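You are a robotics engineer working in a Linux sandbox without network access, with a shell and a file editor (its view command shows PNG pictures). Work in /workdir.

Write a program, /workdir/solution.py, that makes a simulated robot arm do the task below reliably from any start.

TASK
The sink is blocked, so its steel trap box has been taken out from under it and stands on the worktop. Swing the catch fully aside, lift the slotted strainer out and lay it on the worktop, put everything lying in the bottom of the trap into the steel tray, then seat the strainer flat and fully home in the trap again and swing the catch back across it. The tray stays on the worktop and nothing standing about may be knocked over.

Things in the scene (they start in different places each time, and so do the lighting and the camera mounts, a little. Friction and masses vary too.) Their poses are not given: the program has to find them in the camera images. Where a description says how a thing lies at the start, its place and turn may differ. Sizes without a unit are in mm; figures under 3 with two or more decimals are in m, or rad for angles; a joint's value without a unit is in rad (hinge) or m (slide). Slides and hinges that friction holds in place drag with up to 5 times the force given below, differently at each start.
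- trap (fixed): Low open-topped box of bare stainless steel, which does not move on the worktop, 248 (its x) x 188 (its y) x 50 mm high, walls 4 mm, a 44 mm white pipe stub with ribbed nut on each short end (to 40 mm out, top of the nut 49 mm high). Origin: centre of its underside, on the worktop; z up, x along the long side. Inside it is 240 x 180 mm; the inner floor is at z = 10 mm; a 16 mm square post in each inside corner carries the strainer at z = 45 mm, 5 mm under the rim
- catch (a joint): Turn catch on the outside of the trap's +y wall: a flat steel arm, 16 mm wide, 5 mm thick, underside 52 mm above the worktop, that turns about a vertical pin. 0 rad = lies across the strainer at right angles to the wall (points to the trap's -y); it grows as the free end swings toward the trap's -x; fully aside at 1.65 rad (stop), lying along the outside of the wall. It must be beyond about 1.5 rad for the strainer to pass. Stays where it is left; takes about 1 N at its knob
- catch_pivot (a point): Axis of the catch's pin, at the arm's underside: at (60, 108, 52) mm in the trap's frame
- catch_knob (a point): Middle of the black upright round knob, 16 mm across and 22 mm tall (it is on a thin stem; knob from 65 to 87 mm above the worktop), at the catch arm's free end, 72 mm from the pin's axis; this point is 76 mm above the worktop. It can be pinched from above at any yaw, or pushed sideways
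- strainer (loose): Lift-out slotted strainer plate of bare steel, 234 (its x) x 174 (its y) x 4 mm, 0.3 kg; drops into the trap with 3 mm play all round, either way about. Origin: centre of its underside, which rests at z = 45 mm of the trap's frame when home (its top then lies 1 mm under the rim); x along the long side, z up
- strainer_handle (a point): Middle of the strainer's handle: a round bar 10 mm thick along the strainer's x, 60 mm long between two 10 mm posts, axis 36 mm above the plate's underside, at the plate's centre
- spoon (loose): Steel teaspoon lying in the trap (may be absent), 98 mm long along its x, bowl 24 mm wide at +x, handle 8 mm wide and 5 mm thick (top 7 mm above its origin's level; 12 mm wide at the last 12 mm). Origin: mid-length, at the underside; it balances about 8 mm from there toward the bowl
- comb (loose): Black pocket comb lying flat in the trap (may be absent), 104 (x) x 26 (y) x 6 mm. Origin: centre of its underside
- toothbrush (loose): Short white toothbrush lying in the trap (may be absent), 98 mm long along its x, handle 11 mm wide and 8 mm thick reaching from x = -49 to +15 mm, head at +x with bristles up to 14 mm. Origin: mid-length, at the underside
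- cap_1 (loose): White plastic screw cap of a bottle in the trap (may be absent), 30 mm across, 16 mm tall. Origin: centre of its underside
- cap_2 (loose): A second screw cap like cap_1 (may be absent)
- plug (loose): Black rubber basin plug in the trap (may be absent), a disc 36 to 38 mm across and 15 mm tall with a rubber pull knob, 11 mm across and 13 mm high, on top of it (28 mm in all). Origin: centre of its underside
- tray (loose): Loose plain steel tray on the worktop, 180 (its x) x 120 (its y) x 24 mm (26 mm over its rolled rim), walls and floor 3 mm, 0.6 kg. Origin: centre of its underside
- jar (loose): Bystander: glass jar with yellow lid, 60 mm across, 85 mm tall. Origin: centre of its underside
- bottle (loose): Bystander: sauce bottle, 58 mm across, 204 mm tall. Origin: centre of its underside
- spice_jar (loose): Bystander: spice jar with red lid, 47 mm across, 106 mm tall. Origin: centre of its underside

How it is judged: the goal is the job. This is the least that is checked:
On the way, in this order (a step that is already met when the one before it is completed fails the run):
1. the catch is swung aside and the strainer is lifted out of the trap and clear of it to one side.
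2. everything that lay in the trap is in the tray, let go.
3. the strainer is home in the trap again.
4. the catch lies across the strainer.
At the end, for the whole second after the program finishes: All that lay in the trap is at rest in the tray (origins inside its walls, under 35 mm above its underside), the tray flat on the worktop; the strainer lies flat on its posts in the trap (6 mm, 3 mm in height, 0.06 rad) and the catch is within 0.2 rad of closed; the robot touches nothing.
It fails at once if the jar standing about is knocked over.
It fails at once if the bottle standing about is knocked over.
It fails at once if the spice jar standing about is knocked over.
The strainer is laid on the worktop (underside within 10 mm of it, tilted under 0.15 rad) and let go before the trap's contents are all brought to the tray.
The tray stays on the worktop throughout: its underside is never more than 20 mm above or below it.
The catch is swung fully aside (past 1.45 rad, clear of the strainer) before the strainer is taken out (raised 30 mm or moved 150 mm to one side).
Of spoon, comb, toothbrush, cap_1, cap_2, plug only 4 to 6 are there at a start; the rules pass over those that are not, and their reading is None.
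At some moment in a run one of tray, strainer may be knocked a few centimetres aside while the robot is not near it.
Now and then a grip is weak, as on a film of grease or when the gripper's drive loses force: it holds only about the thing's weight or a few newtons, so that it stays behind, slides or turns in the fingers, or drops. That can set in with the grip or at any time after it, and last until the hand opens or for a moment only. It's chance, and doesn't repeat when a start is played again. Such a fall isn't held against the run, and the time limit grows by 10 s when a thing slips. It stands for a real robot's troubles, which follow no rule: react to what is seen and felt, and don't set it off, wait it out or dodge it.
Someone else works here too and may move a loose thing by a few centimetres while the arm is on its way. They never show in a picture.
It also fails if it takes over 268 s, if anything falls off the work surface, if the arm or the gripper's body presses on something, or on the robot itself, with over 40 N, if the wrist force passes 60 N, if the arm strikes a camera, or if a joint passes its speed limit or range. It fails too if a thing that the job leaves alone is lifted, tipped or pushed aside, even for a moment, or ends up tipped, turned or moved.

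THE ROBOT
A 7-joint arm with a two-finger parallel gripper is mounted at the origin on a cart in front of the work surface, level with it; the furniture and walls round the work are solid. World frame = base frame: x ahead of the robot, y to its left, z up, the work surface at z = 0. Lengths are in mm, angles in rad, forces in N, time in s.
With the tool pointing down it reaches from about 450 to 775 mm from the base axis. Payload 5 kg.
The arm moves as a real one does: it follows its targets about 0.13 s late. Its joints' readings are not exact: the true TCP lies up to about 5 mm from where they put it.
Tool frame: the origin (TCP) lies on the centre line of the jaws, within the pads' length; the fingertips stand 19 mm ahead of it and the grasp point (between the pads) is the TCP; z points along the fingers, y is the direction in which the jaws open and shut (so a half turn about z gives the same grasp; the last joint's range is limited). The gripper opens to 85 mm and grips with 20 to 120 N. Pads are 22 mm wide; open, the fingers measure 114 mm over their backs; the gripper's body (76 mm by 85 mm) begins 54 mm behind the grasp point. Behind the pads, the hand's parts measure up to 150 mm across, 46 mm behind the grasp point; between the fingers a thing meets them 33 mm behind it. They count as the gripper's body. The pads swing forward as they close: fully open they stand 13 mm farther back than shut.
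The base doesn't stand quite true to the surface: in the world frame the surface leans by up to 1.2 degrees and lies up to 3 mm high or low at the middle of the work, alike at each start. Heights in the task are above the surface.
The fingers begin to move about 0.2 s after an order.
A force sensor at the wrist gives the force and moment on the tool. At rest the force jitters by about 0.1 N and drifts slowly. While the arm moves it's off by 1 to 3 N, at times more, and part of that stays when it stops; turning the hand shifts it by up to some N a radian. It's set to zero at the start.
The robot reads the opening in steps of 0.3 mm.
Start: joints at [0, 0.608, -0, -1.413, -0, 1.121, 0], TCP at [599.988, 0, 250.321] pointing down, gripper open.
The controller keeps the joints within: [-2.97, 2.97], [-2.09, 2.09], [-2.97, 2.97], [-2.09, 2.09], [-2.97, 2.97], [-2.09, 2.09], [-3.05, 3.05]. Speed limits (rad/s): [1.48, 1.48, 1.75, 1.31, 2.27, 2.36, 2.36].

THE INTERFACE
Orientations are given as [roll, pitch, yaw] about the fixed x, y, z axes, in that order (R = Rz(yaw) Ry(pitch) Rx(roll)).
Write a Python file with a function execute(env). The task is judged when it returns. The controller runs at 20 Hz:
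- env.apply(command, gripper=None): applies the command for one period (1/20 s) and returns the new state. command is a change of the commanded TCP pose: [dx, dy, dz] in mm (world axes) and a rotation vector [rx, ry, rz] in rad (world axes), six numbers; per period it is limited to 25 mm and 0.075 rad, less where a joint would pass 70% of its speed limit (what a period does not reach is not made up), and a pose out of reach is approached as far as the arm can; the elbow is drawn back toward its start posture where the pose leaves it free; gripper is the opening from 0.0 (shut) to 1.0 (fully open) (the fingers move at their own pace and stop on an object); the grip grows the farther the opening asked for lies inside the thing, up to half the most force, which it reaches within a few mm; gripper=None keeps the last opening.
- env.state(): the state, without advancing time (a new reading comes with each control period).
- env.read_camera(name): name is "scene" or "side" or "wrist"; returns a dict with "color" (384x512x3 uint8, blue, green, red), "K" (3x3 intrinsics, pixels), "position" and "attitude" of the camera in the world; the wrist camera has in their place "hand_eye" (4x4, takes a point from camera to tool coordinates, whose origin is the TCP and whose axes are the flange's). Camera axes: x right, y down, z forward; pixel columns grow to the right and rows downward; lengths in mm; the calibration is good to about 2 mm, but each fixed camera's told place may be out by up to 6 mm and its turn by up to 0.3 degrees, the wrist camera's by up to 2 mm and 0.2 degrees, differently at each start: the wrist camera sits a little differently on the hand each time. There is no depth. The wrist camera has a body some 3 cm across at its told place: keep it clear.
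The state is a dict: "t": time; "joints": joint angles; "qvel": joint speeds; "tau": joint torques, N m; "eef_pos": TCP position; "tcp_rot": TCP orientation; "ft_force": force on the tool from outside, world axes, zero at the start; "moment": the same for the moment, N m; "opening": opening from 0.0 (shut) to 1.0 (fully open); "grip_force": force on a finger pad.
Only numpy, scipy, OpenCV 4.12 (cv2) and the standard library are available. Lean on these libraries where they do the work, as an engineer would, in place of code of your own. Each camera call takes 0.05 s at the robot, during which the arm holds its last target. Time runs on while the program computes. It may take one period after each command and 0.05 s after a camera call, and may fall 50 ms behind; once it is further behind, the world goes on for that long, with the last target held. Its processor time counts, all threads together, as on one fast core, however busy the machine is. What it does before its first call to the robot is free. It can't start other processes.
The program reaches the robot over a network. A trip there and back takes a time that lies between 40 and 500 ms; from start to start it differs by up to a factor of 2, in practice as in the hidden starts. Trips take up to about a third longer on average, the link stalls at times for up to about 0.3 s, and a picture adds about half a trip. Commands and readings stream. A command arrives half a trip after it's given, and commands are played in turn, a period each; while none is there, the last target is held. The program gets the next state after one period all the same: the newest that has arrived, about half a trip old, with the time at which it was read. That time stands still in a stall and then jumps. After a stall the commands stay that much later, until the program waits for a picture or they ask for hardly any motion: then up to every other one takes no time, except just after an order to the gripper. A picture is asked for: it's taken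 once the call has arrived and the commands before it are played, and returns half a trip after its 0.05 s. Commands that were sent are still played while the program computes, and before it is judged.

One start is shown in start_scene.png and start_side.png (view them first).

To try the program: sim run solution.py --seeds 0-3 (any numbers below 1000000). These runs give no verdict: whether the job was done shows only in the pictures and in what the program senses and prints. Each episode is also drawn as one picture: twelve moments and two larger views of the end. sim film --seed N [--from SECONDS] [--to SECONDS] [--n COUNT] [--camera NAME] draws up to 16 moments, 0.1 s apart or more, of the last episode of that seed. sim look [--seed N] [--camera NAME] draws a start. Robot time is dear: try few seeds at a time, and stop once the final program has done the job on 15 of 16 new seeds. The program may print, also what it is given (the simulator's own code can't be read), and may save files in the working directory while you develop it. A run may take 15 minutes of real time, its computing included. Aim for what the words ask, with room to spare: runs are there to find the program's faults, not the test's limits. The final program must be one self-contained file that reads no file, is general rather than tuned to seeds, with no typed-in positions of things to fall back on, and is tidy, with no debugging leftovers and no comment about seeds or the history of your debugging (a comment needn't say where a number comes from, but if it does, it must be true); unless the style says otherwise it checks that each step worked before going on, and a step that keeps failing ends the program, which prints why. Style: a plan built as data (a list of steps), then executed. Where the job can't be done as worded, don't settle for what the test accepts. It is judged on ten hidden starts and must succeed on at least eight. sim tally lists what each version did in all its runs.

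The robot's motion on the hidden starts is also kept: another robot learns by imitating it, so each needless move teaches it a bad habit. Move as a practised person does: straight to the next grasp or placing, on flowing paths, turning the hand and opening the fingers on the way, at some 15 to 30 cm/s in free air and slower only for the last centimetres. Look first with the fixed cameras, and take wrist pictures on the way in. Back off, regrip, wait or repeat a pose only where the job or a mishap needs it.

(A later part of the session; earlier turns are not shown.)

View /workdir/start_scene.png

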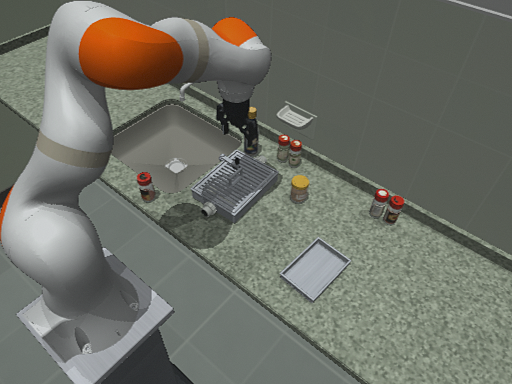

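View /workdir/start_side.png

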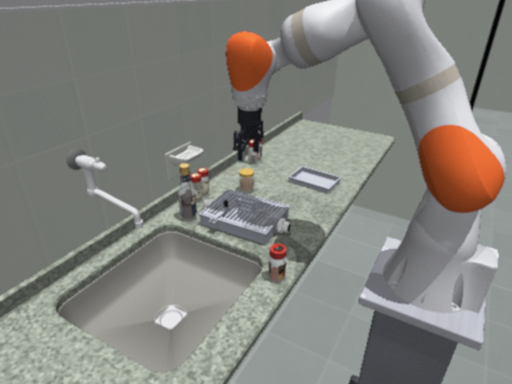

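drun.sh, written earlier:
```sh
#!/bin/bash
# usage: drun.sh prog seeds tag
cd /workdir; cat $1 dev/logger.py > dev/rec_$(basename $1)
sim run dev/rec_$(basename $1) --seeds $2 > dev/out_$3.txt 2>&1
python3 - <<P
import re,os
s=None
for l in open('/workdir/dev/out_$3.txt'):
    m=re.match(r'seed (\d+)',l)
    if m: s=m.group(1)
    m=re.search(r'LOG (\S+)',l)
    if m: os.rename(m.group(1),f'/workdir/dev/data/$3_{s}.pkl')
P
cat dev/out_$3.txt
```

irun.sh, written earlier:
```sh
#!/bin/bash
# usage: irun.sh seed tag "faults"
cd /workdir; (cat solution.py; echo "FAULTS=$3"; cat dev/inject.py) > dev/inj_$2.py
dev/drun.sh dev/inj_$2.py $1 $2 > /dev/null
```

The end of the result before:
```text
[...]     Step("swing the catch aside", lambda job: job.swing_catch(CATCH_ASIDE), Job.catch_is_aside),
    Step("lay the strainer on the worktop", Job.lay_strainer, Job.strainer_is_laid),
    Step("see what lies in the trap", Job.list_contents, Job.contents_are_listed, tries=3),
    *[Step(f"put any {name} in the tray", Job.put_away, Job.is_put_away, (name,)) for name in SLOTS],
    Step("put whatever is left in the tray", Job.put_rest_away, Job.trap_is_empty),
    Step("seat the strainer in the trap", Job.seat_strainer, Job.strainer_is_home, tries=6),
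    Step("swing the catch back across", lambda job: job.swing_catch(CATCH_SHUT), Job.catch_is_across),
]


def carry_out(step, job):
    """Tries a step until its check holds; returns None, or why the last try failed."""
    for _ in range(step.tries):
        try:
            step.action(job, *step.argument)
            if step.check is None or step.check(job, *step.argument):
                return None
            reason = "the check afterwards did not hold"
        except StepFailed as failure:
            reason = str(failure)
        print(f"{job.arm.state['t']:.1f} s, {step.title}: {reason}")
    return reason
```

```bash
cd /workdir; grep -hE "upsets|stayed|slipped" dev/w*.txt dev/v*.txt 2>/dev/null | cut -c1-220 | sed 's/peaks.*limit)://' ; sim film --seed 208 --from 37.7 --to 38.8 --n 12 --camera wrist; sim tally | tail -20
```

```text
   {'wrist_N': 20.55, 'joint_speed': 0.56}; upsets: ['strainer knocked at 12.4 s']
   {'wrist_N': 13.83, 'joint_speed': 0.55}; upsets: ['tray knocked at 29.3 s']
   {'wrist_N': 18.92, 'joint_speed': 0.56}; upsets: ['tray was moved 23 mm at 8.8 s', 'strainer knocked at 12.9 s']
   {'wrist_N': 19.42, 'joint_speed': 0.57}; upsets: ['tray knocked at 21.8 s']
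   {'wrist_N': 16.83, 'joint_speed': 0.55}; upsets: ['tray was moved 21 mm at 8.6 s', 'tray knocked at 13.6 s']
   {'wrist_N': 16.17, 'joint_speed': 0.58}; upsets: ['tray was moved 22 mm at 7.6 s']
   {'wrist_N': 14.08, 'joint_speed': 0.56}; upsets: ['tray was moved 16 mm at 2.0 s', 'strainer knocked at 40.0 s']
   {'wrist_N': 21.03, 'joint_speed': 0.57}; upsets: ['tray knocked at 27.2 s']
    38.5 s, put any comb in the tray: the comb stayed behind
    23.7 s, put any cap in the tray: the cap stayed behind
    46.6 s, put any toothbrush in the tray: the toothbrush stayed behind
   {'wrist_N': 17.06, 'joint_speed': 0.55}; upsets: ['tray was moved 23 mm at 8.6 s', 'tray knocked at 36.8 s']
    38.3 s, put any toothbrush in the tray: the toothbrush stayed behind
   {'wrist_N': 14.29, 'joint_speed': 0.56}; upsets: ['tray was moved 22 mm at 9.0 s', 'strainer knocked at 24.4 s']
    32.0 s, put any comb in the tray: the comb stayed behind
   {'wrist_N': 17.86, 'joint_speed': 0.56}; upsets: ['strainer knocked at 15.7 s']
   {'wrist_N': 13.74, 'joint_speed': 0.58}; upsets: ['tray knocked at 27.9 s']
   {'wrist_N': 17.58, 'joint_speed': 0.58}; upsets: ['tray was moved 26 mm at 6.2 s', 'strainer knocked at 12.5 s']
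   {'wrist_N': 17.52, 'joint_speed': 0.57}; upsets: ['tray was moved 18 mm at 5.8 s', 'strainer knocked at 20.3 s']
    47.5 s, put any spoon in the tray: the spoon stayed behind
   {'wrist_N': 39.74, 'joint_speed': 0.57}; upsets: ['tray knocked at 26.5 s']
   {'wrist_N': 18.85, 'joint_speed': 0.57}; upsets: ['tray was moved 29 mm at 7.7 s', 'tray knocked at 28.3 s']
   {'wrist_N': 18.97, 'joint_speed': 0.57}; upsets: ['tray knocked at 39.2 s']
    47.8 s, put any toothbrush in the tray: the toothbrush stayed behind
   {'wrist_N': 15.41, 'joint_speed': 0.57}; upsets: ['tray knocked at 47.0 s']
picture: /workdir/pics/part_147_208.png
versions 1-15: 57 runs
version 16, dev/rec_inj_j.py: 1 runs, on seeds 11; peak wrist force 14 N, highest fall 47 mm
version 17, dev/rec_inj_h.py: 1 runs, on seeds 8; peak wrist force 29 N, highest fall 24 mm
version 18, dev/rec_solution.py: 4 runs, on seeds 13-14,16,23; peak wrist force 50 N, highest fall 7 mm
version 19, dev/rec_solution.py: 4 runs, on seeds 10,12,14,23; peak wrist force 32 N, highest fall 16 mm
version 20, dev/rec_solution.py: 4 runs, on seeds 14-15,17-18; peak wrist force 22 N, highest fall 5 mm
version 21, dev/rec_inj_n.py: 1 runs, on seeds 19; peak wrist force 14 N, highest fall 39 mm
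version 22, dev/rec_inj_p.py: 1 runs, on seeds 21; peak wrist force 17 N, highest fall 59 mm
version 23, dev/rec_inj_o.py: 1 runs, on seeds 20; peak wrist force 18 N, highest fall 45 mm
version 24, dev/rec_inj_q.py: 1 runs, on seeds 22; peak wrist force 21 N, highest fall 42 mm
version 25, solution.py: 8 runs, on seeds 100-107; peak wrist force 40 N, highest fall 20 mm
version 26, dev/rec_solution.py: 2 runs, on seeds 21,104; peak wrist force 18 N, highest fall 18 mm
version 27, solution.py as it stands: 12 runs, on seeds 200-211; peak wrist force 21 N, highest fall 11 mm
```

View /workdir/pics/part_147_208.png

```bash
cd /workdir; sed -n 344,484p solution.py; tail -15 solution.py; cat dev/drun.sh dev/irun.sh dev/logger.py dev/inject.py dev/check.py
```

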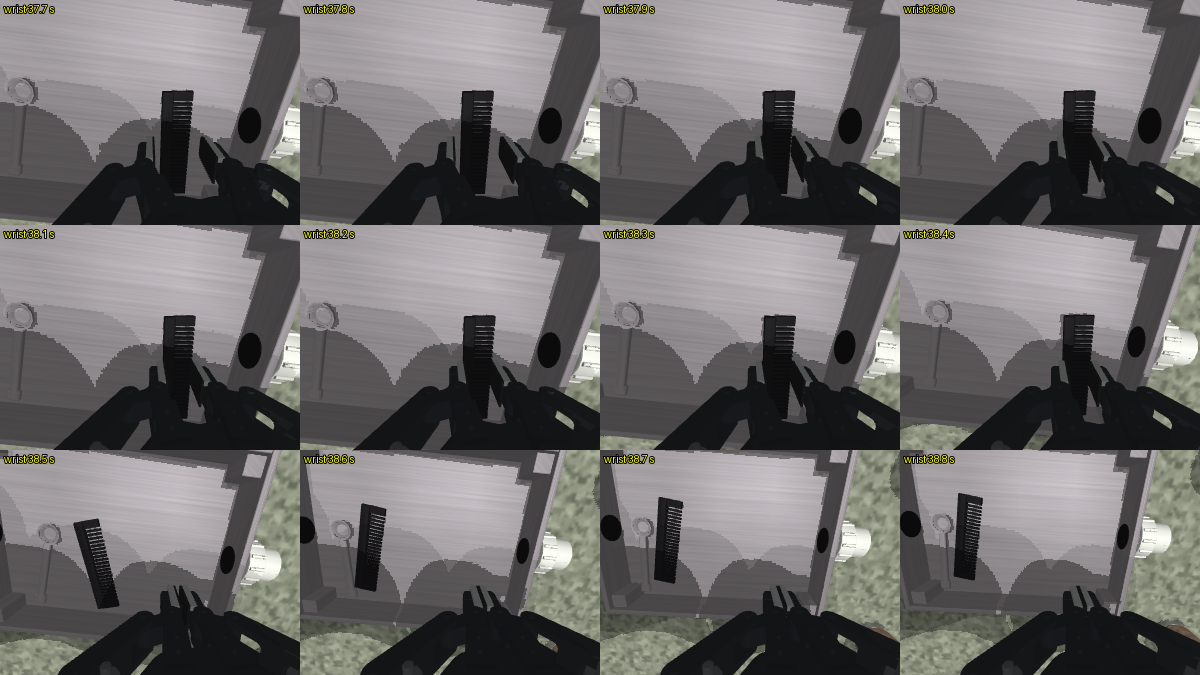

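```text


# ---------------------------------------------------------------- seeing the large things

YELLOW, RED = np.arange(16, 31), np.r_[0:6, 173:180]  # hues


class Picture:
    """A camera image with its pose. Chroma (greenness) tells steel from worktop in light and shade alike."""

    def __init__(self, shot, pose):
        self.color, self.K, self.pose = shot["color"], np.asarray(shot["K"], float), pose
        linear = self.color.astype(np.float32)
        self.grey = cv2.transform(linear, np.full((1, 3), 1 / 3))
        self.chroma = cv2.transform(cv2.log(linear + 4), np.array([[-0.65, 1.0, -0.35]]))
        self.chroma[self.grey < 28] = np.nan
        self.levels = None

    def cover(self, bodies):
        """The pixels that convex bodies take up."""
        mask = np.zeros(self.grey.shape, np.uint8)
        for body in bodies:
            pixels = np.clip(np.round(self.project(body)), -5000, 5000).astype(np.int32)
            cv2.fillConvexPoly(mask, cv2.convexHull(pixels), 1)
        return mask > 0

    def without(self, mask):
        """A copy that says nothing about these pixels."""
        other = copy.copy(self)
        other.grey, other.chroma = np.where(mask, np.nan, self.grey), np.where(mask, np.nan, self.chroma)
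        return other

    def project(self, points):
        rays = (np.asarray(points, float) - self.pose[:3, 3]) @ (self.pose[:3, :3] @ self.K.T)
        return rays[..., :2] / np.maximum(rays[..., 2:], 1.0)

    def at_height(self, pixel, z):
        ray = self.pose[:3, :3] @ np.linalg.solve(self.K, [pixel[0], pixel[1], 1.0])
        return self.pose[:3, 3] + ray * (z - self.pose[2, 3]) / ray[2]

    @staticmethod
    def sample(image, pixels):
        return cv2.remap(image, pixels.astype(np.float32), None, cv2.INTER_LINEAR,
                         borderMode=cv2.BORDER_CONSTANT, borderValue=np.nan)

    def plan_view(self, image, corner, shape):
        """The image on a level plane in 1 mm cells: rows along the corner pose's x, columns along its y."""
        homography = self.K @ (np.linalg.inv(self.pose) @ frame(*corner))[:3, [1, 0, 3]]
        return cv2.warpPerspective(image, homography, shape[::-1], flags=cv2.INTER_LINEAR | cv2.WARP_INVERSE_MAP,
                                   borderValue=(np.nan,) * 3)

    def measure_levels(self, trap=None):
        """Chroma of the steel (read off the trap once that is found) and of the worktop."""
        ground = grid(FRONT_EDGE + 20, BACK_EDGE - 20, -750, SINK_EDGE - 10, 6, 0)
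        worktop = np.nanpercentile(self.sample(self.chroma, self.project(ground)), 70)
        steel = worktop - 0.06
        if trap is not None:
            steel = np.nanmedian(self.sample(self.chroma, self.project(world(trap, grid(-90, 90, -70, 70, 4, 50)))))
        self.levels = steel, worktop
        return self.levels

    def greenness(self, pixels):
        """0 on steel, 1 on the worktop, 0.5 where the picture says nothing."""
        steel, worktop = self.levels
        share = (self.sample(self.chroma, pixels) - steel) / (worktop - steel)
        return np.nan_to_num(np.clip(share, -0.3, 1.3), nan=0.5)


def search_box(picture, size, area, yaws, skip=()):
    """Rough pose of a steel box: the best rectangle of steel ringed by worktop, centred within the area."""
    cell = 4
    radius = int((np.hypot(*size[:2]) / 2 + 35) / cell)
    ground = grid(*np.add(area, np.array([-1, 1, -1, 1]) * radius * cell), cell, size[2] / 2)
    steel = 1 - np.clip(picture.greenness(picture.project(ground)), 0, 1)
    steel[(ground[..., 1] > SINK_EDGE + 10) | (ground[..., 0] < FRONT_EDGE)] = 0.3
    for pose, length, width in skip:
        steel[(np.abs(local(pose, ground)[..., :2]) < [length / 2, width / 2]).all(-1)] = 0.3
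    x, y = np.mgrid[-radius:radius + 1, -radius:radius + 1] * cell
    best, pose = -np.inf, None
    for yaw in yaws:
        cos, sin = np.cos(yaw), np.sin(yaw)
        outside = box_distance(x * cos + y * sin, y * cos - x * sin, size[0] / 2, size[1] / 2)
        edge, ring = np.abs(outside + 8) < 8, np.abs(outside - 0.3 * size[2] - 8) < 8
        body = (outside < 0) / np.sum(outside < 0) + edge / edge.sum()
        score = cv2.matchTemplate(steel, np.float32(body / 2 - ring / ring.sum()), cv2.TM_CCORR)
        if score.max() > best:
            i, j = np.unravel_index(score.argmax(), score.shape)
            best, pose = score.max(), np.r_[ground[i + radius, j + radius, :2], 0, yaw]
    return pose


def outline_edges(picture, pose, hull, reach):
    """Where the picture turns from steel to worktop, within reach pixels of a convex body's outline.

    Returns points of the body, the outline's normals and the edges' pixels there, and the number of
    points at which there is worktop inside the outline.
    """
    pixels = picture.project(world(pose, hull))
    ring = cv2.convexHull(pixels.astype(np.float32), returnPoints=False)[:, 0]
    points, normals = [], []
    for a, b in zip(ring, np.roll(ring, -1)):
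        side = pixels[b] - pixels[a]
        length = np.hypot(*side)
        if length > 10:
            t = np.linspace(3 / length, 1 - 3 / length, min(int(length / 3), 70))[:, None]
            normal = np.array([side[1], -side[0]]) / length
            points.append(hull[a] * (1 - t) + hull[b] * t)
            normals.append(np.tile(normal * np.sign(normal @ (pixels[a] - pixels.mean(0))), (len(t), 1)))
    points, normals = np.concatenate(points), np.concatenate(normals)
    start, half = picture.project(world(pose, points)), 8
    offsets = np.arange(-2 * reach - half, 2 * reach + half + 1) / 2
    across = start[:, None] + normals[:, None] * offsets[:, None]
    sideways = (normals[:, ::-1] * [1, -1])[:, None]
    profile = np.mean([picture.greenness(across + k * sideways) for k in (-1, 0, 1)], 0)
    windows = np.lib.stride_tricks.sliding_window_view(profile, 2 * half, axis=1)
    step = (windows[..., half:].mean(-1) - windows[..., :half].mean(-1)).argmax(1)
    window = windows[np.arange(len(points)), step]
    inner, outer = window[:, :5].mean(1), window[:, -5:].mean(1)
    rise = (window[:, 4:-4] - inner[:, None]).sum(1) / np.maximum(outer - inner, 0.3)
    edges = start + normals * (offsets[step + half] + 1.75 - rise / 2)[:, None]
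    good = (inner < 0.3) & (outer > 0.65)
    return points[good], normals[good], edges[good], np.sum(inner > 0.7)


def fit_outline(picture, guess, hull, slack=(10, 10, 0, 0.05), reaches=(10, 5, 3)):
    """Refines the coordinates that have slack.

    Also returns the fit's support: how many edge points fix the weaker direction, or 0 if much of the
    outline lies on bare worktop.
    """
    guess, free = np.array(guess, float), np.flatnonzero(slack)
    pose, slack = guess.copy(), np.array(slack)[free]
    for reach in reaches:
        points, normals, edges, bare = outline_edges(picture, pose, hull, reach)

        def misfit(values):
            pose[free] = values
            return np.r_[((picture.project(world(pose, points)) - edges) * normals).sum(1),
                         (values - guess[free]) / slack]

        fit = least_squares(misfit, pose[free], loss="soft_l1" if reach > 4 else "cauchy", f_scale=0.5,
            reason = "the check afterwards did not hold"
        except StepFailed as failure:
            reason = str(failure)
        print(f"{job.arm.state['t']:.1f} s, {step.title}: {reason}")
    return reason


def execute(env):
    job = Job(env)
    for step in PLAN:
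        reason = carry_out(step, job)
        if reason:
            print(f"Giving up: could not {step.title}: {reason}")
            return
        print(f"{job.arm.state['t']:.1f} s, done: {step.title}")
#!/bin/bash
# usage: drun.sh prog seeds tag
cd /workdir; cat $1 dev/logger.py > dev/rec_$(basename $1)
sim run dev/rec_$(basename $1) --seeds $2 > dev/out_$3.txt 2>&1
python3 - <<P
import re,os
s=None
for l in open('/workdir/dev/out_$3.txt'):
    m=re.match(r'seed (\d+)',l)
    if m: s=m.group(1)
    m=re.search(r'LOG (\S+)',l)
    if m and os.path.exists(m.group(1)): os.rename(m.group(1),f'/workdir/dev/data/$3_{s}.pkl')
P
cat dev/out_$3.txt
#!/bin/bash
# usage: irun.sh seed tag "faults"
cd /workdir; (cat solution.py; echo "FAULTS=$3"; cat dev/inject.py) > dev/inj_$2.py
dev/drun.sh dev/inj_$2.py $1 $2 > /dev/null

# ---- development recorder ----
import pickle as _pk, os as _os, traceback as _tb
_inner = execute
class _Rec:
    def __init__(s, env): s.env=env; s.steps=[]; s.pics=[]; s.notes=[]
    def apply(s,c,gripper=None):
        st=s.env.apply(c,gripper); s.steps.append((np.array(c),gripper,st))
        if np.linalg.norm(st['ft_force'])>24 and not s.notes: s.notes.append(1); s.dump()
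        return st
    def dump(r):
        f='/workdir/dev/data/r_%d.pkl'%_os.getpid()
        _pk.dump(dict(steps=r.steps,pics=r.pics,notes=r.notes),open(f,'wb')); print('LOG',f)
    def state(s): return s.env.state()
    def read_camera(s,n):
        p=s.env.read_camera(n); s.pics.append((n,p,s.env.state(),len(s.steps))); return p
def execute(env):
    global REC
    REC=r=_Rec(env)
    try: _inner(r)
    except Exception: print(_tb.format_exc())
    finally: r.dump()

# ---- development fault injection ----
_plain = execute
class _Inj:
    def __init__(s, env): s.env=env; s.st=env.state(); s.n={}; s.cur=None; s.force=0; s.seen=False
    def state(s): return s.env.state()
    def read_camera(s,n): return s.env.read_camera(n)
    def apply(s,c,gripper=None):
        st=s.st;o=st['opening']*85;p=np.array(st['eef_pos'])
        if gripper*85>12: s.cur=None;s.seen=False
        elif gripper==0 and not s.seen and st['grip_force']>50:
            k=min(dict(bar=7.7,cap=26.7,plug=32.6,comb=23.5,tb=8.6,spoon=5.3).items(),key=lambda a:abs(a[1]-o))[0]
            s.n[k]=s.n.get(k,0)+1;s.seen=True;s.cur=FAULTS.get((k,s.n[k]));s.p0=p;s.o=o;s.k=k
        if s.cur:
            how,v=s.cur
            if (how=='up' and p[2]-s.p0[2]>v) or (how=='dist' and np.hypot(*(p-s.p0)[:2])>v) or (how=='ease' and gripper>0):
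                s.force=5;s.cur=None;print('  INJECT',s.k,round(st['t'],1),p.round())
        if s.force: s.force-=1;gripper=(s.o+5)/85
        s.st=s.env.apply(c,gripper);return s.st
def execute(env): _plain(_Inj(env))
import re,subprocess,sys,cv2,numpy as np,os
os.chdir('/workdir');txt=open(sys.argv[1]).read();rows=[]
def shot(seed,t,cam):
    o=subprocess.run(f'sim film --seed {seed} --from {t:.2f} --to {t+.1:.2f} --n 1 --camera {cam}',shell=True,capture_output=True,text=True).stdout
    im=cv2.imread(re.search(r'picture: (\S+)',o).group(1));w=min(im.shape[1],im.shape[0]*4//3)
    im=im[:w*3//4,:w];h=len(im)
    if cam=='scene': im=im[int(.38*h):int(.90*h),int(.33*w):int(.85*w)]
    return cv2.resize(im,(400,300),interpolation=cv2.INTER_CUBIC)
for m in re.finditer(r'^seed (\d+): (?:ran|stopped).*?\(([\d.]+) s(.*?)(?=^seed|\Z)',txt,re.S|re.M):
    s,T,b=m.group(1),float(m.group(2)),m.group(3)
    g=lambda k:float((re.search(r'([\d.]+) s, done: '+k,b) or [0,T-1])[1])
    a,c=g('see what'),g('put whatever')
    row=[shot(s,a-.3,'wrist'),shot(s,c-2.2,'wrist'),shot(s,c+.55,'wrist'),shot(s,T-.3,'scene'),shot(s,T-.3,'wrist')]
    cv2.putText(row[0],s,(5,290),0,1,(0,255,255),2);rows.append(np.hstack(row))
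cv2.imwrite('dev/o.png',np.vstack(rows))
```

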